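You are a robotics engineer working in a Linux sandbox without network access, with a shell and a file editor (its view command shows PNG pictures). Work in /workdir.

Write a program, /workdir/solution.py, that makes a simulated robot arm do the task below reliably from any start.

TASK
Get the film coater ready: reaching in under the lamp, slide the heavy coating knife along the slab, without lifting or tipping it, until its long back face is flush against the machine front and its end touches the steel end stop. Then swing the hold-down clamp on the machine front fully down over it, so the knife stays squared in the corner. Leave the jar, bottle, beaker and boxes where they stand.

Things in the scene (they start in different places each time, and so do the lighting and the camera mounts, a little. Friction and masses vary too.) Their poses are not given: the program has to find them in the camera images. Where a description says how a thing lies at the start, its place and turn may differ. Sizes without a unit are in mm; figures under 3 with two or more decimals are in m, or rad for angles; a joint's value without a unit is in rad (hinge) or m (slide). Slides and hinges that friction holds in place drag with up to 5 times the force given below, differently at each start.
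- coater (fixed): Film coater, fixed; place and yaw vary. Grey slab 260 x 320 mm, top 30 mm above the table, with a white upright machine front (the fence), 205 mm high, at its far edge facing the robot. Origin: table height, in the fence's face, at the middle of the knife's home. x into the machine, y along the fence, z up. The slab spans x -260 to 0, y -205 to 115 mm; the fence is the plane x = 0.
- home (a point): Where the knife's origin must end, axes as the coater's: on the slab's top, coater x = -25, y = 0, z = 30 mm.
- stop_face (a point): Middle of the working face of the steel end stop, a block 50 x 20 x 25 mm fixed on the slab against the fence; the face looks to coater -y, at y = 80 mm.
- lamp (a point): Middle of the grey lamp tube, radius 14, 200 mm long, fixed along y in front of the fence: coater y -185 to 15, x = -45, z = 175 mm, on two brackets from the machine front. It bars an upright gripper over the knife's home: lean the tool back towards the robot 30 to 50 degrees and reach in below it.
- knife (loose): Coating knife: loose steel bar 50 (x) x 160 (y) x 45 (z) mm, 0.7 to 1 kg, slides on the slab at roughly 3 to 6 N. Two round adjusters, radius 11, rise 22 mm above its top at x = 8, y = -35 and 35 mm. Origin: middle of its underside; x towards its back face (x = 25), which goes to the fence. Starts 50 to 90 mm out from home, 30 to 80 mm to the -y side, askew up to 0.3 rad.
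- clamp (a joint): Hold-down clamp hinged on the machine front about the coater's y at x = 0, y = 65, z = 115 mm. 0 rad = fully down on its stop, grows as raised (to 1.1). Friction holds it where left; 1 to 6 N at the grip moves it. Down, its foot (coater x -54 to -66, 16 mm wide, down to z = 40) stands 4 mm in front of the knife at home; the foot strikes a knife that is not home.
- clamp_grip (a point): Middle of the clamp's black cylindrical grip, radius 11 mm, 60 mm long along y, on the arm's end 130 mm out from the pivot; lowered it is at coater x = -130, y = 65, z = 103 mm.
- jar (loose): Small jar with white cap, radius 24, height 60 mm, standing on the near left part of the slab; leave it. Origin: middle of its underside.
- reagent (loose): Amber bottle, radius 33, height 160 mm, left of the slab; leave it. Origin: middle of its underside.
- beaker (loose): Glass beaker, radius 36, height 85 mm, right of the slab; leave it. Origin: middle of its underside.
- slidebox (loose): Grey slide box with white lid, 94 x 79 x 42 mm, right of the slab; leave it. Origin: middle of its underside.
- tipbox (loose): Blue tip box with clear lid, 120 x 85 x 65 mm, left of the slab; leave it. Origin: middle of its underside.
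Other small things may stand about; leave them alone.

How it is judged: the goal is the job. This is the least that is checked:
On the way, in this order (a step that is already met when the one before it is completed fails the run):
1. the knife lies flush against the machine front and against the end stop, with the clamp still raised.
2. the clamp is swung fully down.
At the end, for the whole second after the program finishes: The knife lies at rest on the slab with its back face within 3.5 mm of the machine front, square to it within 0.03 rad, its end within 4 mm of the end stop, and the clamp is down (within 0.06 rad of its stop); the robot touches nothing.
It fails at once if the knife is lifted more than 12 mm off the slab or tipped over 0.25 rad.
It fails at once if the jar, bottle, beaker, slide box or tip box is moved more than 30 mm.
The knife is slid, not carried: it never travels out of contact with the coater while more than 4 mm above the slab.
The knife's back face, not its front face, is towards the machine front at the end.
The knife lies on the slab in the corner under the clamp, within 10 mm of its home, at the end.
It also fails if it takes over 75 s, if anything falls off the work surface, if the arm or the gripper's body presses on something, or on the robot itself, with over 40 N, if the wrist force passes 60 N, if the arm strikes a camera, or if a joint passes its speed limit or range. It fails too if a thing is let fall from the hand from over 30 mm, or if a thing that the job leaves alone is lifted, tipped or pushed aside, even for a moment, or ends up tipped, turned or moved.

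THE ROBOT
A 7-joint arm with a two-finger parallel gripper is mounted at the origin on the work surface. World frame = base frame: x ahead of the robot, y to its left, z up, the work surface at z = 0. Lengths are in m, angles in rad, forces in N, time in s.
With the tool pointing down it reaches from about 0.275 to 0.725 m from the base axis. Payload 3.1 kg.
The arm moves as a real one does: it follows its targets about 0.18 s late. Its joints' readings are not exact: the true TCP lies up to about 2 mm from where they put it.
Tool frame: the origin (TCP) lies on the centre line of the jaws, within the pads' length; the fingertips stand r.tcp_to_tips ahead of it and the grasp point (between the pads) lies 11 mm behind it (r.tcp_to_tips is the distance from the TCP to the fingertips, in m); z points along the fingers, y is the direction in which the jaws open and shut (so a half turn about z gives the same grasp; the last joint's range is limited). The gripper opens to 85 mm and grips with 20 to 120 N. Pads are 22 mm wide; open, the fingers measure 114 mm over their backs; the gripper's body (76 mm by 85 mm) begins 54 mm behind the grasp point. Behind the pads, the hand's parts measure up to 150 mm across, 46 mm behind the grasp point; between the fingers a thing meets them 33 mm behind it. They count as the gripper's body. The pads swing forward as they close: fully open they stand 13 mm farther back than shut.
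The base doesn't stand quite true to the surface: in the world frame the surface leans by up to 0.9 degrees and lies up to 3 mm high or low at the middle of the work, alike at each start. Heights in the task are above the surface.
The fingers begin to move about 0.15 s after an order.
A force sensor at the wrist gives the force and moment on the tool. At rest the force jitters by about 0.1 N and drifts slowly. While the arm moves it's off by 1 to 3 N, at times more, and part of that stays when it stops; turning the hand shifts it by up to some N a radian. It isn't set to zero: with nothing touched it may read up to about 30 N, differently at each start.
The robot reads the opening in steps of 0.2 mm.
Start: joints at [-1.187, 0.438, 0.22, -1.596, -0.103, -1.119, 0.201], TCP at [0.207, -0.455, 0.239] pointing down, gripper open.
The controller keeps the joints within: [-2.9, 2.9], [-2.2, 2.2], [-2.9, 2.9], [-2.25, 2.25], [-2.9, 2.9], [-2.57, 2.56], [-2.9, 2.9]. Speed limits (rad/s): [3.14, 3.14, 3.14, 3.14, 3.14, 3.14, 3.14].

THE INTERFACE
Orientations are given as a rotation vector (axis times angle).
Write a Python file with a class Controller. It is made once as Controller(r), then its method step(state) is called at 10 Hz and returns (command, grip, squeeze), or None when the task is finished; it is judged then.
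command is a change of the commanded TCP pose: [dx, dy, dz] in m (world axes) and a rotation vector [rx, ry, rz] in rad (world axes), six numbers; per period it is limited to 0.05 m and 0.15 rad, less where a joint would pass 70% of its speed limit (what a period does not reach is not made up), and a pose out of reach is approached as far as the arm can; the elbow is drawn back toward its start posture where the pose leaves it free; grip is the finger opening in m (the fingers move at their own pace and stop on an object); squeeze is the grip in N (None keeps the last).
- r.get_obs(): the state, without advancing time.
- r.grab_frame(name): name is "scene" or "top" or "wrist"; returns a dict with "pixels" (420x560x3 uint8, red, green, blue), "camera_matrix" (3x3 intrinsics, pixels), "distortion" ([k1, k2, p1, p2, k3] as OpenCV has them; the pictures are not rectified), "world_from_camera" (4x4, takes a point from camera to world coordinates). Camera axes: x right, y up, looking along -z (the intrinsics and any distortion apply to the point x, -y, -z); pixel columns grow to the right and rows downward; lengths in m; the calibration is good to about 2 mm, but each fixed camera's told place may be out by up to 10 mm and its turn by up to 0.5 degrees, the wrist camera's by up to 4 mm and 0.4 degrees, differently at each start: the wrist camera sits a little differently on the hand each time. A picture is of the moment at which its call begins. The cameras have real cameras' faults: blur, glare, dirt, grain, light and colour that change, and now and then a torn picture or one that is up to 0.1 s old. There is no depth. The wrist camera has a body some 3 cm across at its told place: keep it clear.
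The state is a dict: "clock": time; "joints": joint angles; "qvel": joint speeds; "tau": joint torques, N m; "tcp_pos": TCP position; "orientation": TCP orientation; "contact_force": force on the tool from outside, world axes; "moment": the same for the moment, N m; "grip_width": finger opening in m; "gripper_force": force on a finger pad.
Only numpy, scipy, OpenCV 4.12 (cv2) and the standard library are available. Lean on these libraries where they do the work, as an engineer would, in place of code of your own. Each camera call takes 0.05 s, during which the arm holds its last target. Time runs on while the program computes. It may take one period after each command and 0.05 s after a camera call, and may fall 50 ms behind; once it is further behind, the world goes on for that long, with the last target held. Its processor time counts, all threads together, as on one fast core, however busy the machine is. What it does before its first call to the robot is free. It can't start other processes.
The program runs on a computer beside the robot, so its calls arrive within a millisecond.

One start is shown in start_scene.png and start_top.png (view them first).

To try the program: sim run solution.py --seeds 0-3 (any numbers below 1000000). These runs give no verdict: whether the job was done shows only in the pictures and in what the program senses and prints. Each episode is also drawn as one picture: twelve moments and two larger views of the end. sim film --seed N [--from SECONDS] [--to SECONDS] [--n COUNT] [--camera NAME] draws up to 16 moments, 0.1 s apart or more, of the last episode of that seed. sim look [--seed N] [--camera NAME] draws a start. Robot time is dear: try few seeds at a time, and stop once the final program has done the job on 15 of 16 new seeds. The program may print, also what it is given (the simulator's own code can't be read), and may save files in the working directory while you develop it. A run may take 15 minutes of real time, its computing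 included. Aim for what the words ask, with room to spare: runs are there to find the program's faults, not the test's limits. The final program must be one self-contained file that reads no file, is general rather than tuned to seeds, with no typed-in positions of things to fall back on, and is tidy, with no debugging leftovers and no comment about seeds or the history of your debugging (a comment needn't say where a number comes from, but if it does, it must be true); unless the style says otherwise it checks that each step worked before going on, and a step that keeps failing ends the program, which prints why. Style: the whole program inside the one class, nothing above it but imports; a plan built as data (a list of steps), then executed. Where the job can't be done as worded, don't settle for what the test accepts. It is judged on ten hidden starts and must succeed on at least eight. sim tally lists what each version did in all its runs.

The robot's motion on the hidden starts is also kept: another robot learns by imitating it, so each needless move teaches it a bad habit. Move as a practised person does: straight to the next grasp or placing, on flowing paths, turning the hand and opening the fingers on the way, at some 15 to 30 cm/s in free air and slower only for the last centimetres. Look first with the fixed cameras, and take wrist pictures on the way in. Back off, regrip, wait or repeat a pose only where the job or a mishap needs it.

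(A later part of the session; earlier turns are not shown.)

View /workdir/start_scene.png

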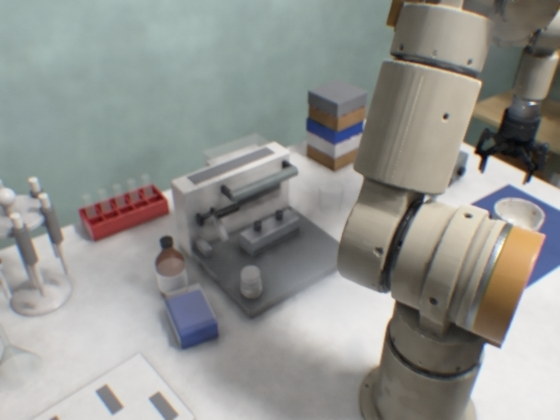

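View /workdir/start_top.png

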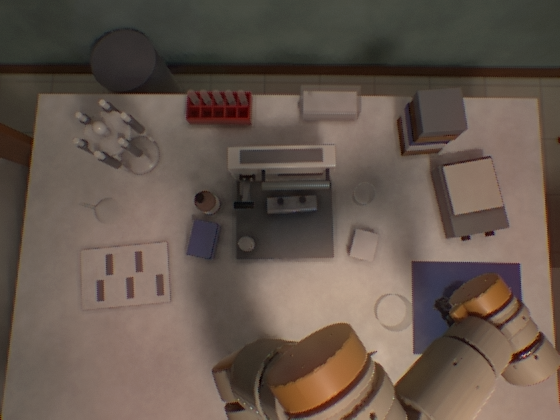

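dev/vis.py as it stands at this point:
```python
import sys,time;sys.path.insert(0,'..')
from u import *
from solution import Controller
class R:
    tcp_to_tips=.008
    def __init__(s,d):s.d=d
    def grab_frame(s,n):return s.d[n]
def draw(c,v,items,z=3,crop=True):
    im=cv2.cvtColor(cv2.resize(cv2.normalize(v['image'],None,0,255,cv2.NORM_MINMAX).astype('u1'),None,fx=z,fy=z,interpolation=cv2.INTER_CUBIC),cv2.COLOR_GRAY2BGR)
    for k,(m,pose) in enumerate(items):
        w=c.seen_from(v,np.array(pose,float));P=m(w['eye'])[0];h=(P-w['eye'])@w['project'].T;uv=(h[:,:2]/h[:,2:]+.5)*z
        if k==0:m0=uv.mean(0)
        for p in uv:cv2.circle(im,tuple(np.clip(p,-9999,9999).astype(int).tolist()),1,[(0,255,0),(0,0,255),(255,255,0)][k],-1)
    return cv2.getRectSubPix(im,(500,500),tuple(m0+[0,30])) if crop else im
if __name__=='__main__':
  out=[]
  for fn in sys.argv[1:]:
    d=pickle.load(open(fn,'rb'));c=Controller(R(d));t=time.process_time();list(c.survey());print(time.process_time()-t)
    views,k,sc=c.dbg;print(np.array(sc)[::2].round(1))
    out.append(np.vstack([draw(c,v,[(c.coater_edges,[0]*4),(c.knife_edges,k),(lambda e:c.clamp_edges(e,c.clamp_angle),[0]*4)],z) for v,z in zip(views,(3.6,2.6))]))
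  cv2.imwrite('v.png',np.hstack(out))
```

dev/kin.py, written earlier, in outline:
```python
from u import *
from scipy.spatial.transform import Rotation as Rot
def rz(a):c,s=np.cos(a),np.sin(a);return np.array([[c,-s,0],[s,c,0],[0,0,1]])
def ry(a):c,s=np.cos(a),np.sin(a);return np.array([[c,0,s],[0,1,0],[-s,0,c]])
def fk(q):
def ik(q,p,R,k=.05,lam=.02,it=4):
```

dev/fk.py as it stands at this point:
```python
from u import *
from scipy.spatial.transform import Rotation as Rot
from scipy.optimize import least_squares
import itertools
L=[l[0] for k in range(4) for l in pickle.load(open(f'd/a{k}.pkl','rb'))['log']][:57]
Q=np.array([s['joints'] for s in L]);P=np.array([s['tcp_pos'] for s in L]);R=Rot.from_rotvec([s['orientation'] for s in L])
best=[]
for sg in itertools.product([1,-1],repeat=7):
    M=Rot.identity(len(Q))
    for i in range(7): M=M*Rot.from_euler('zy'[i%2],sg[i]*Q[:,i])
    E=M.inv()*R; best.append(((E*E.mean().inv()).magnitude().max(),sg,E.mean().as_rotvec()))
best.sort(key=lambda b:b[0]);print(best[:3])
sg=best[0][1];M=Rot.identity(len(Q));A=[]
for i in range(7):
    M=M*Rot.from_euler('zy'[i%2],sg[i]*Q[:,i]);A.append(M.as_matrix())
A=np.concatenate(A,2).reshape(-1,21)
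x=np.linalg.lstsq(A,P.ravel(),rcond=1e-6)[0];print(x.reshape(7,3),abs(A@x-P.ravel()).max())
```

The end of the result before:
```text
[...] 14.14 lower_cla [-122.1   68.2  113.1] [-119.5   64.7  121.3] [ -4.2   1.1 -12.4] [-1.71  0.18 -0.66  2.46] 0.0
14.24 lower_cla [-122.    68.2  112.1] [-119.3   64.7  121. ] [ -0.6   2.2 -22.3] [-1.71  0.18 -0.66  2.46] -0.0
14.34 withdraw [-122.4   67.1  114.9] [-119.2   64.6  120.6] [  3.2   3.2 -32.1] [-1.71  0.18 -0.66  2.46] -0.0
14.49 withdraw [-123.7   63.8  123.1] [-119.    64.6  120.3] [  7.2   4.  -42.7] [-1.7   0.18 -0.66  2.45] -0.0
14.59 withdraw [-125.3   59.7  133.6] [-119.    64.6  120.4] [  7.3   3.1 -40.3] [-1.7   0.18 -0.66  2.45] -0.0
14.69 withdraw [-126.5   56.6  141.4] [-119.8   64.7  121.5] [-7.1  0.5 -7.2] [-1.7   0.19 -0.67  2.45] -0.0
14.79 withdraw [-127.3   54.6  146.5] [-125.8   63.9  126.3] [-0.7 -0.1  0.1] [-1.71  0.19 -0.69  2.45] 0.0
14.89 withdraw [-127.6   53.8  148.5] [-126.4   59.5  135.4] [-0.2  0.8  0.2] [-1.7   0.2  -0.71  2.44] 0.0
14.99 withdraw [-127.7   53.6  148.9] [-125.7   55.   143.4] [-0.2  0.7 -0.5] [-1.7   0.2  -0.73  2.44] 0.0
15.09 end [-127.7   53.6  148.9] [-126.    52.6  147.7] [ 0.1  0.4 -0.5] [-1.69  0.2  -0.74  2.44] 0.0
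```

```bash
cd /workdir/dev; cat > wf.py <<'E'
from vis import *
rows=[]
for k in sys.argv[1:]:
    d=pickle.load(open(f'd/s{k}.pkl','rb'))
    ims=[((f['pixels'][::-1,::-1,::-1]/255.)**.7*255).astype('u1') for f in d['fr']+[d['end']['wrist']]]
    ims+=[ims[0]*0]*(-len(ims)%4)
    rows+=[np.hstack(ims[i:i+4]) for i in range(0,len(ims),4)]
cv2.imwrite('w.png',np.vstack(rows))
E
python3 wf.py 0
```

View /workdir/dev/w.png

View /workdir/pics/film_6_0.png

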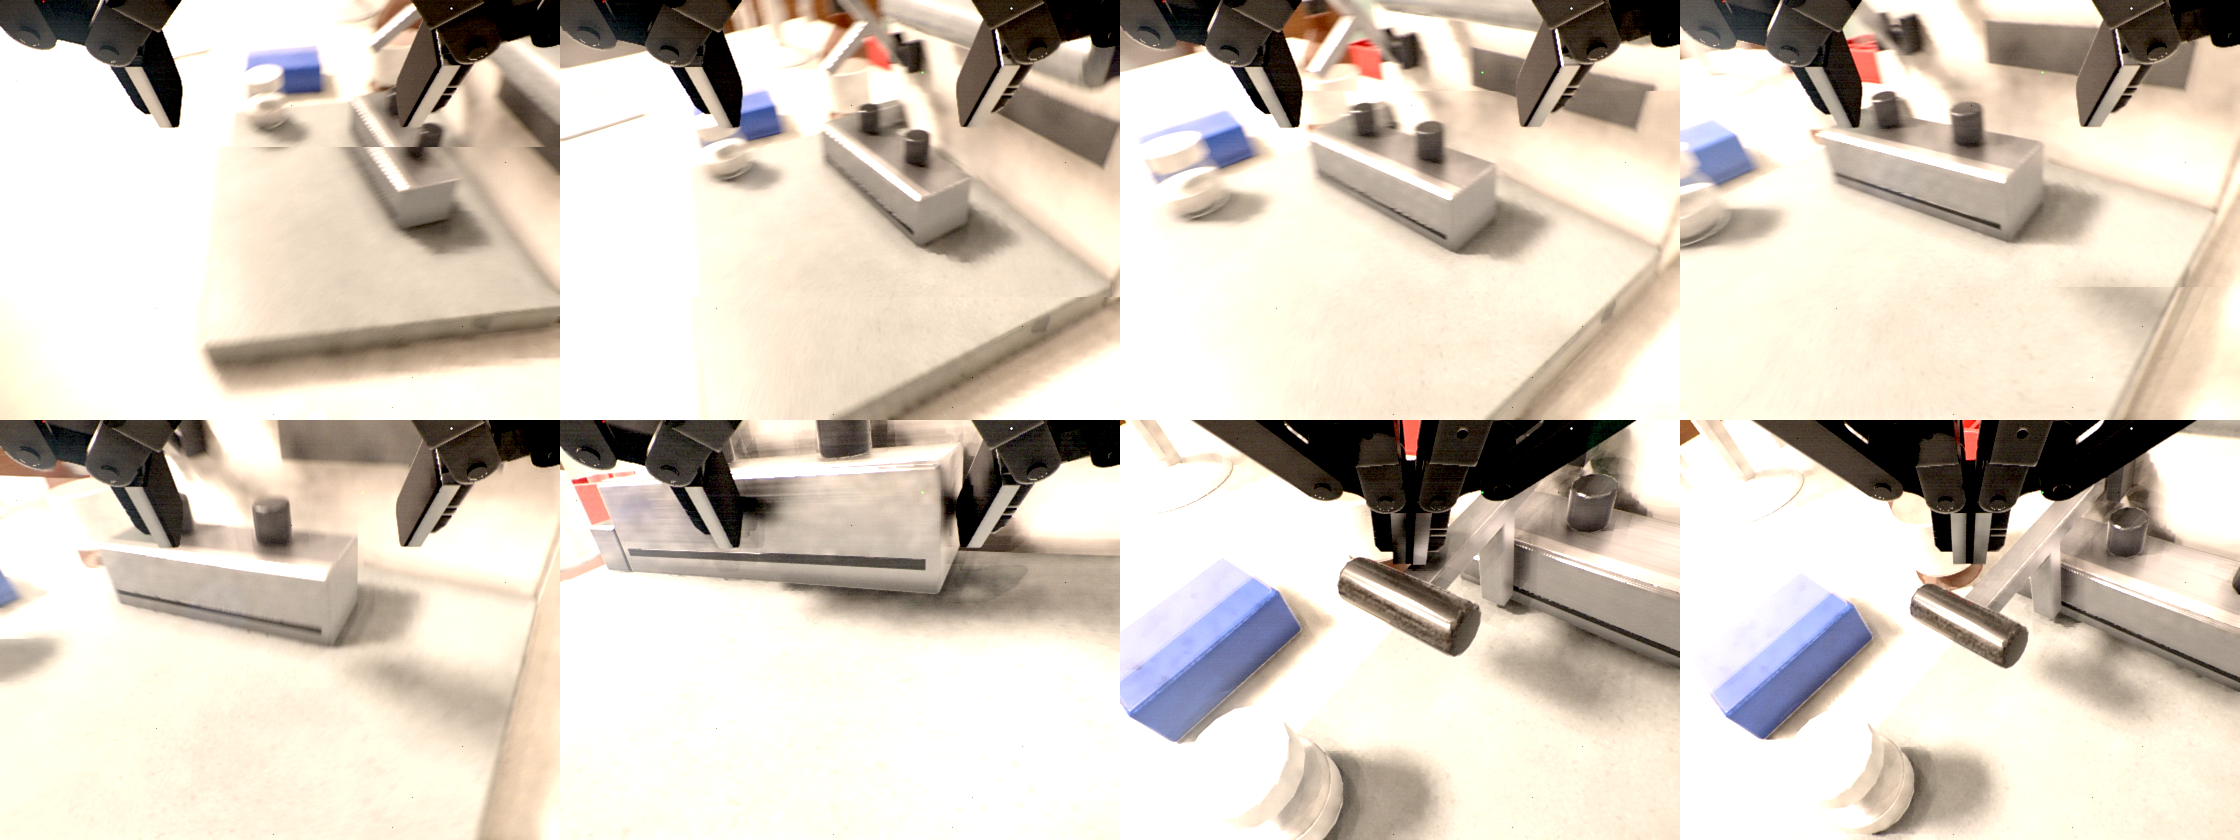

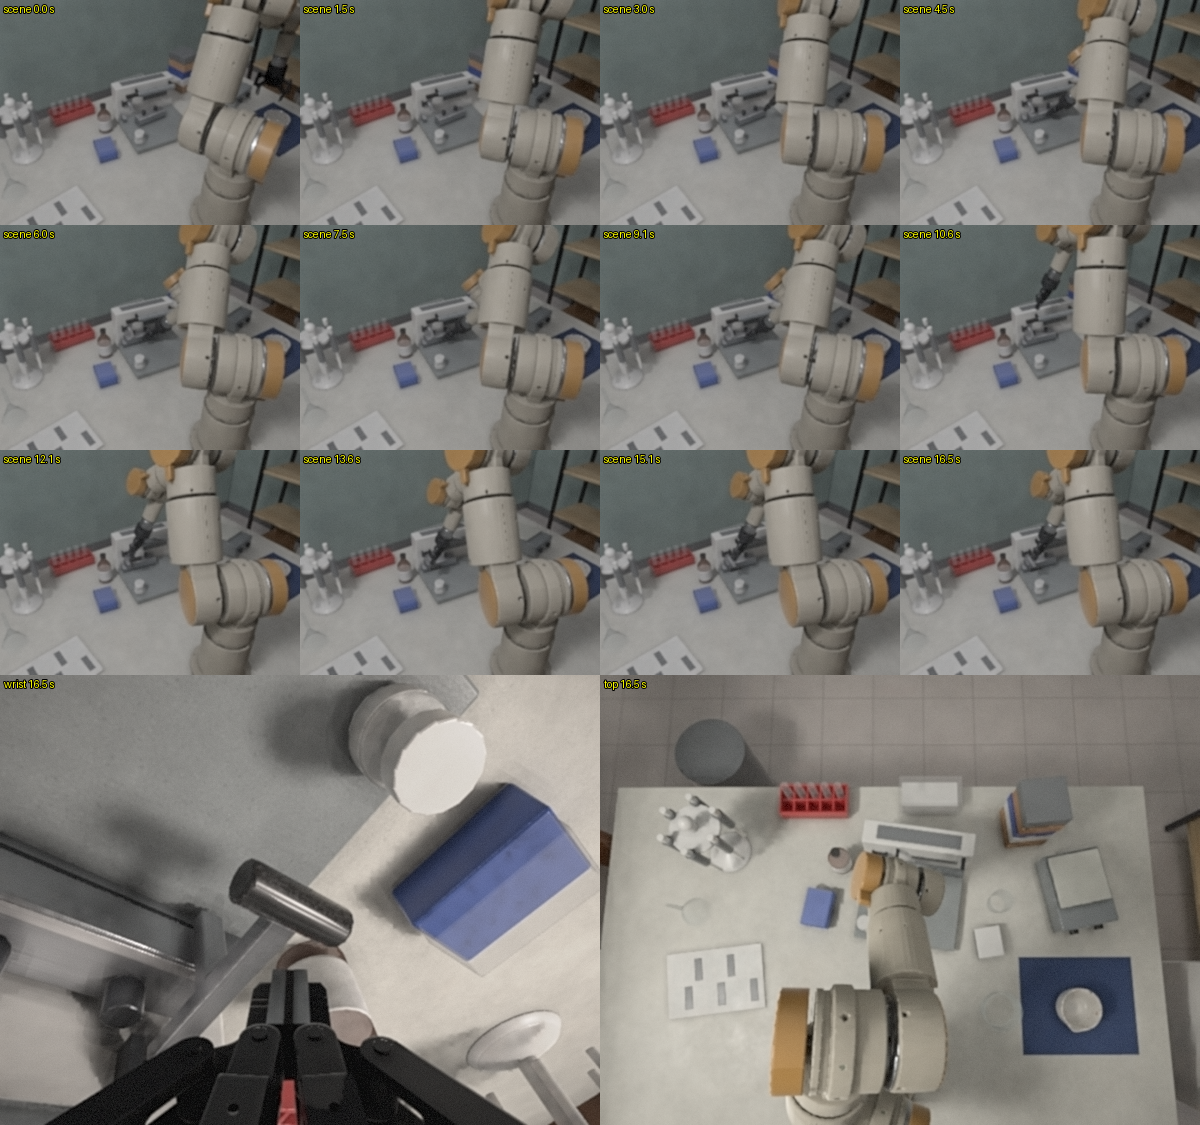

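```bash
cd /workdir/dev; cat > ns.py <<'E'
from kin import *
for fn in('s0','a0'):
  log=pickle.load(open(f'd/{fn}.pkl','rb'))['log']
  A=np.array([l[0]['joints'] for l in log])
  for i in range(2,len(A)-4,4):
    q=A[i:i+5].mean(0);J=fk(q)[2];U,S,V=np.linalg.svd(J);n=V[-1]*np.sign(V[-1][2])
    print(i,q.round(2),'n',n.round(2),'dn %.4f'%(n@(A[i+4]-A[i])/4),'pull %.3f'%(n@(Q0-q)),'pull4 %.3f'%(n[:4]@(Q0-q)[:4]),'smin %.3f'%S[-1])
E
python3 ns.py
cat > lat.py <<'E'
from vis import *
from scipy.spatial.transform import Rotation as Rot
from kin import fk
import io,contextlib
for fn in sys.argv[1:]:
  d=pickle.load(open(f'd/{fn}.pkl','rb'));c=Controller(R(d));list(c.survey());k0=c.knife
  for f in d['fr'][:5] if fn[0]=='s' else d['fr'][8:18]:
    st=f['st'];o=[]
    def T(q):p,M,_,_=fk(q);X=np.eye(4);X[:3,:3]=M;X[:3,3]=p;return X
    for lag in (0,.025,.05,.075,.1):
        d['wrist']=dict(f,world_from_camera=T(st['joints']-lag*st['qvel'])@np.linalg.inv(T(st['joints']))@f['world_from_camera'])
        v=c.picture('wrist');k,s=c.fit([v],c.knife_edges,k0,[.024,.024,0,.1],.003,1);k,s=c.fit([v],c.knife_edges,k,[.002,.002,.012,.025],.0012,2)
        o.append('%s %.2f'%((k*1e3).round().astype(int),s))
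    print(' | '.join(o),(fk(st['joints'])[2]@st['qvel']).round(2)[[0,1,2,5]])
E
python3 lat.py s0 a0 a2
```

```text
2 [-1.13  0.43  0.22 -1.61 -0.1  -1.12  0.27] n [-0.51 -0.19  0.7  -0.28 -0.27  0.03  0.27] dn -0.0008 pull 0.000 pull4 0.018 smin 0.196
6 [-0.99  0.43  0.25 -1.6  -0.09 -1.17  0.48] n [-0.51 -0.18  0.7  -0.28 -0.26  0.03  0.27] dn -0.0005 pull 0.002 pull4 0.073 smin 0.195
10 [-0.88  0.54  0.32 -1.45 -0.03 -1.33  0.81] n [-0.48 -0.17  0.71 -0.29 -0.28  0.05  0.28] dn 0.0006 pull -0.008 pull4 0.134 smin 0.183
14 [-0.86  0.68  0.38 -1.32  0.15 -1.4   1.14] n [-0.43 -0.15  0.7  -0.3  -0.33  0.11  0.29] dn 0.0050 pull -0.010 pull4 0.150 smin 0.172
18 [-0.86  0.7   0.34 -1.44  0.39 -1.16  1.39] n [-0.42 -0.14  0.67 -0.29 -0.37  0.19  0.29] dn 0.0098 pull -0.019 pull4 0.138 smin 0.187
22 [-0.77  0.68  0.28 -1.69  0.65 -0.71  1.55] n [-0.4  -0.13  0.62 -0.27 -0.43  0.26  0.34] dn 0.0114 pull -0.106 pull4 0.135 smin 0.182
26 [-0.72  0.74  0.31 -1.78  0.77 -0.45  1.59] n [-0.35 -0.1   0.55 -0.25 -0.5   0.29  0.41] dn 0.0082 pull -0.231 pull4 0.098 smin 0.145
30 [-0.69  0.78  0.34 -1.77  0.77 -0.4   1.62] n [-0.32 -0.09  0.52 -0.24 -0.53  0.29  0.45] dn 0.0098 pull -0.294 pull4 0.086 smin 0.138
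34 [-0.7   0.78  0.41 -1.78  0.81 -0.31  1.62] n [-0.29 -0.07  0.48 -0.23 -0.56  0.29  0.48] dn 0.0099 pull -0.381 pull4 0.030 smin 0.123
38 [-0.77  0.79  0.52 -1.83  0.89 -0.2   1.56] n [-0.24 -0.04  0.43 -0.21 -0.59  0.28  0.54] dn 0.0081 pull -0.479 pull4 -0.066 smin 0.100
42 [-0.79  0.81  0.57 -1.84  0.9  -0.15  1.57] n [-0.2  -0.03  0.38 -0.2  -0.61  0.26  0.58] dn 0.0105 pull -0.528 pull4 -0.092 smin 0.093
46 [-0.79  0.81  0.58 -1.83  0.87 -0.14  1.61] n [-0.18 -0.03  0.35 -0.2  -0.62  0.25  0.59] dn 0.0112 pull -0.569 pull4 -0.089 smin 0.096
50 [-0.78  0.81  0.58 -1.83  0.84 -0.13  1.64] n [-0.17 -0.03  0.34 -0.2  -0.63  0.25  0.6 ] dn 0.0112 pull -0.613 pull4 -0.090 smin 0.099
54 [-0.79  0.81  0.6  -1.85  0.81 -0.12  1.67] n [-0.15 -0.03  0.31 -0.19 -0.63  0.23  0.62] dn 0.0113 pull -0.663 pull4 -0.097 smin 0.100
58 [-0.79  0.8   0.61 -1.85  0.79 -0.1   1.7 ] n [-0.14 -0.02  0.29 -0.19 -0.64  0.23  0.63] dn 0.0114 pull -0.709 pull4 -0.100 smin 0.103
62 [-0.8   0.8   0.63 -1.87  0.76 -0.09  1.72] n [-0.12 -0.02  0.26 -0.19 -0.65  0.21  0.65] dn 0.0117 pull -0.756 pull4 -0.104 smin 0.105
66 [-0.81  0.8   0.65 -1.88  0.73 -0.07  1.75] n [-0.1  -0.02  0.24 -0.18 -0.65  0.21  0.66] dn 0.0115 pull -0.802 pull4 -0.107 smin 0.108
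70 [-0.81  0.8   0.66 -1.88  0.7  -0.07  1.78] n [-0.09 -0.02  0.22 -0.18 -0.65  0.2   0.66] dn 0.0110 pull -0.845 pull4 -0.107 smin 0.112
74 [-0.81  0.8   0.66 -1.89  0.67 -0.06  1.81] n [-0.09 -0.02  0.21 -0.18 -0.65  0.2   0.67] dn 0.0110 pull -0.886 pull4 -0.107 smin 0.115
78 [-0.82  0.8   0.68 -1.9   0.64 -0.05  1.84] n [-0.08 -0.02  0.19 -0.18 -0.66  0.19  0.67] dn 0.0101 pull -0.927 pull4 -0.109 smin 0.118
82 [-0.87  0.77  0.72 -1.95  0.63 -0.05  1.85] n [-0.07 -0.02  0.19 -0.18 -0.65  0.19  0.68] dn 0.0092 pull -0.977 pull4 -0.130 smin 0.120
86 [-0.96  0.7   0.77 -2.01  0.62 -0.12  1.84] n [-0.15 -0.01  0.29 -0.2  -0.62  0.21  0.65] dn 0.0018 pull -1.044 pull4 -0.210 smin 0.126
90 [-1.01  0.59  0.77 -1.98  0.55 -0.37  1.89] n [-0.34 -0.02  0.53 -0.25 -0.48  0.24  0.5 ] dn -0.0068 pull -1.039 pull4 -0.325 smin 0.151
94 [-0.85  0.46  0.69 -1.78  0.34 -0.76  2.19] n [-0.48 -0.07  0.68 -0.27 -0.31  0.17  0.33] dn -0.0166 pull -0.789 pull4 -0.204 smin 0.186
98 [-0.61  0.48  0.66 -1.53  0.1  -1.01  2.54] n [-0.49 -0.09  0.7  -0.29 -0.29  0.11  0.29] dn -0.0124 pull -0.647 pull4 -0.005 smin 0.177
102 [-0.5   0.54  0.63 -1.46  0.03 -1.02  2.65] n [-0.47 -0.09  0.68 -0.3  -0.33  0.1   0.31] dn -0.0126 pull -0.636 pull4 0.088 smin 0.171
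106 [-0.46  0.53  0.58 -1.54  0.07 -0.93  2.62] n [-0.46 -0.1   0.67 -0.3  -0.35  0.11  0.33] dn -0.0099 pull -0.625 pull4 0.121 smin 0.181
110 [-0.44  0.53  0.53 -1.64  0.11 -0.82  2.56] n [-0.46 -0.1   0.65 -0.29 -0.37  0.12  0.35] dn -0.0088 pull -0.641 pull4 0.139 smin 0.191
114 [-0.41  0.56  0.49 -1.7   0.14 -0.73  2.52] n [-0.43 -0.1   0.62 -0.29 -0.41  0.13  0.38] dn -0.0078 pull -0.694 pull4 0.152 smin 0.195
118 [-0.4   0.59  0.46 -1.72  0.15 -0.69  2.5 ] n [-0.42 -0.1   0.6  -0.29 -0.43  0.14  0.4 ] dn -0.0064 pull -0.712 pull4 0.164 smin 0.196
122 [-0.38  0.6   0.45 -1.72  0.16 -0.68  2.49] n [-0.41 -0.1   0.6  -0.29 -0.44  0.14  0.41] dn -0.0053 pull -0.702 pull4 0.176 smin 0.196
126 [-0.38  0.61  0.43 -1.71  0.17 -0.68  2.48] n [-0.41 -0.1   0.59 -0.29 -0.45  0.14  0.41] dn -0.0048 pull -0.691 pull4 0.187 smin 0.196
130 [-0.37  0.62  0.42 -1.71  0.17 -0.67  2.47] n [-0.4  -0.1   0.59 -0.29 -0.46  0.14  0.41] dn -0.0040 pull -0.683 pull4 0.196 smin 0.196
134 [-0.36  0.62  0.41 -1.71  0.18 -0.66  2.46] n [-0.4  -0.1   0.58 -0.29 -0.46  0.15  0.42] dn -0.0039 pull -0.674 pull4 0.203 smin 0.195
138 [-0.36  0.62  0.41 -1.7   0.19 -0.68  2.45] n [-0.4  -0.11  0.59 -0.29 -0.45  0.15  0.41] dn -0.0033 pull -0.642 pull4 0.211 smin 0.196
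2 [-1.18  0.39  0.22 -1.67 -0.07 -1.05  0.14] n [-0.52 -0.19  0.69 -0.28 -0.26  0.04  0.27] dn -0.0010 pull -0.001 pull4 -0.025 smin 0.200
6 [-1.15  0.25  0.22 -1.89  0.09 -0.85 -0.13] n [-0.57 -0.19  0.7  -0.26 -0.19  0.06  0.22] dn -0.0054 pull -0.004 pull4 -0.096 smin 0.210
10 [-1.14  0.11  0.24 -2.12  0.46 -0.65 -0.69] n [-0.62 -0.19  0.71 -0.23 -0.06  0.07  0.11] dn -0.0154 pull -0.061 pull4 -0.163 smin 0.159
14 [-1.04  0.12  0.1  -2.23  0.98 -0.62 -1.51] n [-0.63 -0.2   0.71 -0.22 -0.05  0.09  0.08] dn -0.1015 pull 0.118 pull4 -0.022 smin 0.111
18 [-0.85  0.26 -0.15 -2.24  1.36 -0.77 -2.17] n [-0.59 -0.23  0.7  -0.2  -0.12  0.21  0.08] dn -0.0921 pull 0.570 pull4 0.292 smin 0.101
22 [-0.76  0.38 -0.25 -2.24  1.52 -0.87 -2.43] n [-0.57 -0.25  0.69 -0.18 -0.12  0.29  0.03] dn -0.0232 pull 0.645 pull4 0.431 smin 0.104
26 [-0.74  0.55 -0.22 -2.24  1.72 -0.88 -2.64] n [-0.55 -0.23  0.68 -0.18 -0.07  0.36 -0.1 ] dn -0.0019 pull 0.215 pull4 0.455 smin 0.105
30 [-0.73  0.66 -0.18 -2.23  1.85 -0.88 -2.77] n [-0.55 -0.2   0.66 -0.18 -0.01  0.38 -0.21] dn 0.0010 pull -0.250 pull4 0.447 smin 0.108
34 [-0.72  0.67 -0.18 -2.22  1.87 -0.88 -2.78] n [-0.54 -0.2   0.66 -0.18 -0.01  0.38 -0.22] dn -0.0044 pull -0.291 pull4 0.449 smin 0.108
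38 [-0.5   0.72 -0.38 -2.23  1.96 -0.98 -2.72] n [-0.52 -0.26  0.64 -0.16 -0.03  0.39 -0.26] dn -0.1795 pull -0.035 pull4 0.710 smin 0.111
42 [ 0.2   1.02 -1.01 -2.24  2.21 -1.28 -2.28] n [-0.26 -0.5   0.51 -0.05 -0.09  0.52 -0.37] dn -0.2699 pull 0.616 pull4 1.243 smin 0.106
46 [ 0.69  1.19 -1.31 -2.24  2.33 -1.25 -1.84] n [-0.03 -0.56  0.44 -0.   -0.04  0.57 -0.41] dn -0.0106 pull 0.495 pull4 1.162 smin 0.103
50 [ 0.78  1.19 -1.34 -2.23  2.34 -1.17 -1.75] n [-0.01 -0.56  0.43 -0.   -0.01  0.57 -0.42] dn -0.0000 pull 0.361 pull4 1.127 smin 0.101
survey [ 0.682  -0.064   0.     -0.1579] [ 0.6633 -0.0703  0.     -0.1501] [-0.082  -0.036   0.03    0.1551] 0.9 [0.8806 0.7959 0.9159 0.6664]
[599 -81  29 -35] 0.45 | [591 -81  29 -13] 0.48 | [583 -79  28  23] 0.50 | [574 -79  27  51] 0.50 | [567 -78  25  80] 0.49 [ 0.17  0.09 -0.06 -1.01]
[595 -82  27 -49] 0.80 | [591 -81  28 -28] 0.81 | [584 -82  30   8] 0.81 | [577 -83  32  37] 0.82 | [570 -84  34  73] 0.82 [ 0.12  0.11 -0.1  -1.1 ]
[591 -81  29   1] 0.85 | [585 -81  32  30] 0.85 | [581 -82  34  51] 0.85 | [576 -82  37  80] 0.85 | [565 -90  43 116] 0.73 [ 0.08  0.07 -0.11 -1.03]
[597 -82  25 -35] 0.82 | [593 -82  28 -13] 0.81 | [589 -83  31  15] 0.81 | [584 -83  34  37] 0.81 | [579 -84  36  66] 0.82 [ 0.07  0.06 -0.12 -0.9 ]
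[591 -81  29  30] 0.68 | [589 -82  32  37] 0.68 | [589 -80  34  37] 0.61 | [593 -76  29 108] 0.55 | [590 -76  32 123] 0.55 [ 0.03  0.01 -0.11 -0.49]
survey [ 0.682  -0.064   0.     -0.1579] [ 0.6633 -0.0703  0.     -0.1501] [-0.082  -0.036   0.03    0.1551] 0.9 [0.8806 0.7959 0.9159 0.6664]
[587 -82  20  15] 0.82 | [583 -91  21 -13] 0.83 | [ 582 -100   19  -28] 0.83 | [ 581 -109   17  -42] 0.83 | [ 579 -112   16  -71] 0.54 [ 0.1   0.19 -0.01  0.66]
[587 -84  22  23] 0.94 | [584 -91  20   8] 0.95 | [581 -98  20 -13] 0.95 | [ 579 -105   19  -28] 0.95 | [ 577 -112   17  -42] 0.95 [ 0.09  0.15 -0.    0.54]
[587 -85  23  23] 1.04 | [584 -90  22   8] 1.04 | [582 -94  22   1] 1.05 | [579 -98  22 -20] 1.05 | [ 578 -103   20  -28] 1.05 [ 0.06  0.1  -0.    0.38]
[586 -86  24  15] 1.12 | [585 -88  24  15] 1.12 | [584 -89  23   8] 1.13 | [583 -91  23   1] 1.13 | [582 -93  23  -6] 1.13 [ 0.03  0.04 -0.    0.17]
[586 -86  24  15] 1.16 | [585 -86  26  15] 1.16 | [584 -87  26  15] 1.16 | [583 -87  28   8] 1.16 | [582 -88  28   8] 1.16 [ 0.04  0.01 -0.04  0.03]
[586 -86  24  15] 1.16 | [584 -86  27  15] 1.16 | [583 -86  29  15] 1.16 | [580 -86  32  15] 1.16 | [578 -86  34  15] 1.16 [ 0.08  0.   -0.1  -0.02]
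[586 -86  25  15] 1.14 | [584 -87  29  15] 1.14 | [582 -88  31  15] 1.14 | [579 -89  34  15] 1.15 | [577 -90  37  15] 1.14 [ 0.09  0.03 -0.12 -0.  ]
[586 -86  26  15] 1.13 | [585 -87  27  15] 1.13 | [584 -86  29  15] 1.12 | [583 -87  31  15] 1.13 | [581 -87  34  15] 1.13 [ 0.05  0.   -0.08 -0.01]
[586 -86  26  15] 1.13 | [586 -86  26  15] 1.13 | [586 -86  26  15] 1.13 | [585 -86  26  15] 1.13 | [585 -86  26  15] 1.13 [ 0.01 -0.   -0.    0.  ]
[586 -86  26  15] 1.13 | [586 -86  26  15] 1.12 | [586 -87  26  15] 1.12 | [586 -87  26  15] 1.13 | [586 -87  26  15] 1.13 [ 0.  0. -0.  0.]
survey [ 0.698 -0.028  0.    -0.13 ] [ 0.6718 -0.0093  0.     -0.1339] [-0.09   -0.047   0.03   -0.2506] 0.7000000000000001 [0.8338 0.8628 0.9063 0.656 ]
[ 595  -57   17 -383] 0.90 | [ 592  -66   17 -397] 0.91 | [ 590  -73   16 -418] 0.88 | [ 628  -47   16 -375] 0.35 | [ 624  -59   16 -425] 0.35 [ 0.1   0.19 -0.01  0.66]
[ 597  -57   16 -383] 0.93 | [ 593  -63   16 -397] 0.92 | [ 590  -72   16 -411] 0.92 | [ 589  -75   16 -425] 0.79 | [ 600  -47   35 -447] 0.40 [ 0.09  0.15 -0.    0.55]
[ 595  -58   18 -383] 0.92 | [ 593  -62   17 -390] 0.92 | [ 591  -67   18 -404] 0.92 | [ 589  -71   17 -411] 0.92 | [ 587  -76   17 -418] 0.92 [ 0.06  0.1  -0.    0.37]
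[ 594  -60   20 -383] 0.94 | [ 593  -61   19 -390] 0.94 | [ 592  -63   19 -390] 0.94 | [ 591  -65   19 -397] 0.94 | [ 590  -67   17 -397] 0.94 [ 0.03  0.04 -0.    0.17]
[ 594  -60   20 -383] 0.93 | [ 593  -60   22 -383] 0.94 | [ 592  -61   22 -383] 0.94 | [ 591  -61   23 -390] 0.94 | [ 590  -62   25 -390] 0.94 [ 0.03  0.02 -0.04  0.03]
[ 594  -60   22 -383] 0.96 | [ 592  -60   24 -383] 0.95 | [ 589  -60   26 -383] 0.95 | [ 588  -60   28 -375] 0.95 | [ 585  -60   31 -383] 0.96 [ 0.08  0.   -0.1  -0.03]
[ 593  -60   22 -383] 0.93 | [ 591  -60   25 -383] 0.93 | [ 589  -61   28 -383] 0.93 | [ 587  -62   31 -383] 0.93 | [ 584  -63   34 -383] 0.93 [ 0.09  0.03 -0.12 -0.01]
[ 593  -60   23 -383] 0.92 | [ 591  -60   25 -383] 0.92 | [ 591  -60   26 -383] 0.92 | [ 589  -60   29 -383] 0.92 | [ 587  -60   31 -383] 0.92 [ 0.05  0.01 -0.08 -0.01]
[ 593  -60   23 -383] 0.92 | [ 592  -60   23 -383] 0.93 | [ 592  -60   23 -383] 0.92 | [ 592  -59   23 -383] 0.92 | [ 591  -59   23 -383] 0.92 [ 0.01 -0.   -0.    0.  ]
[ 593  -60   23 -383] 0.94 | [ 593  -60   23 -383] 0.94 | [ 593  -60   23 -383] 0.94 | [ 593  -60   23 -383] 0.94 | [ 593  -60   23 -383] 0.94 [ 0.  0. -0.  0.]
```

```bash
cd /workdir/dev; cat > ns2.py <<'E'
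from kin import *
X=[];Y=[]
for fn,hi in(('s0',999),('a0',11)):
  log=pickle.load(open(f'd/{fn}.pkl','rb'))['log']
  A=np.array([l[0]['joints'] for l in log])
  for i in range(2,min(hi,len(A)-4)):
    q=A[i:i+5].mean(0);J=fk(q)[2];U,S,V=np.linalg.svd(J);n=V[-1]*np.sign(V[-1][2])
    X.append(n*(Q0-q));Y.append(n@(A[i+4]-A[i])/4)
X=np.array(X);Y=np.array(Y);w=np.linalg.lstsq(X,Y)[0];print(w,(X@w-Y).std(),Y.std());print(np.c_[X@w,Y][::6])
E
python3 ns2.py
```

```text
[-0.0133  0.1036  0.0495  0.0368  0.0482  0.0517 -0.0031] 0.0008985279016566466 0.008920529075709333
[[-0.0008 -0.0008]
 [-0.0018 -0.0007]
 [ 0.0059  0.005 ]
 [ 0.01    0.0111]
 [ 0.0099  0.0082]
 [ 0.0098  0.0104]
 [ 0.009   0.0081]
 [ 0.0109  0.0118]
 [ 0.0111  0.0112]
 [ 0.0112  0.0111]
 [ 0.0114  0.0117]
 [ 0.0113  0.0113]
 [ 0.0108  0.011 ]
 [ 0.0102  0.0101]
 [ 0.0026  0.0018]
 [-0.0131 -0.0143]
 [-0.0135 -0.0124]
 [-0.0111 -0.0109]
 [-0.0094 -0.0088]
 [-0.0068 -0.0071]
 [-0.0054 -0.0053]
 [-0.0043 -0.0044]
 [-0.0034 -0.0039]
 [-0.0034 -0.0031]
 [-0.0078 -0.0071]]
```

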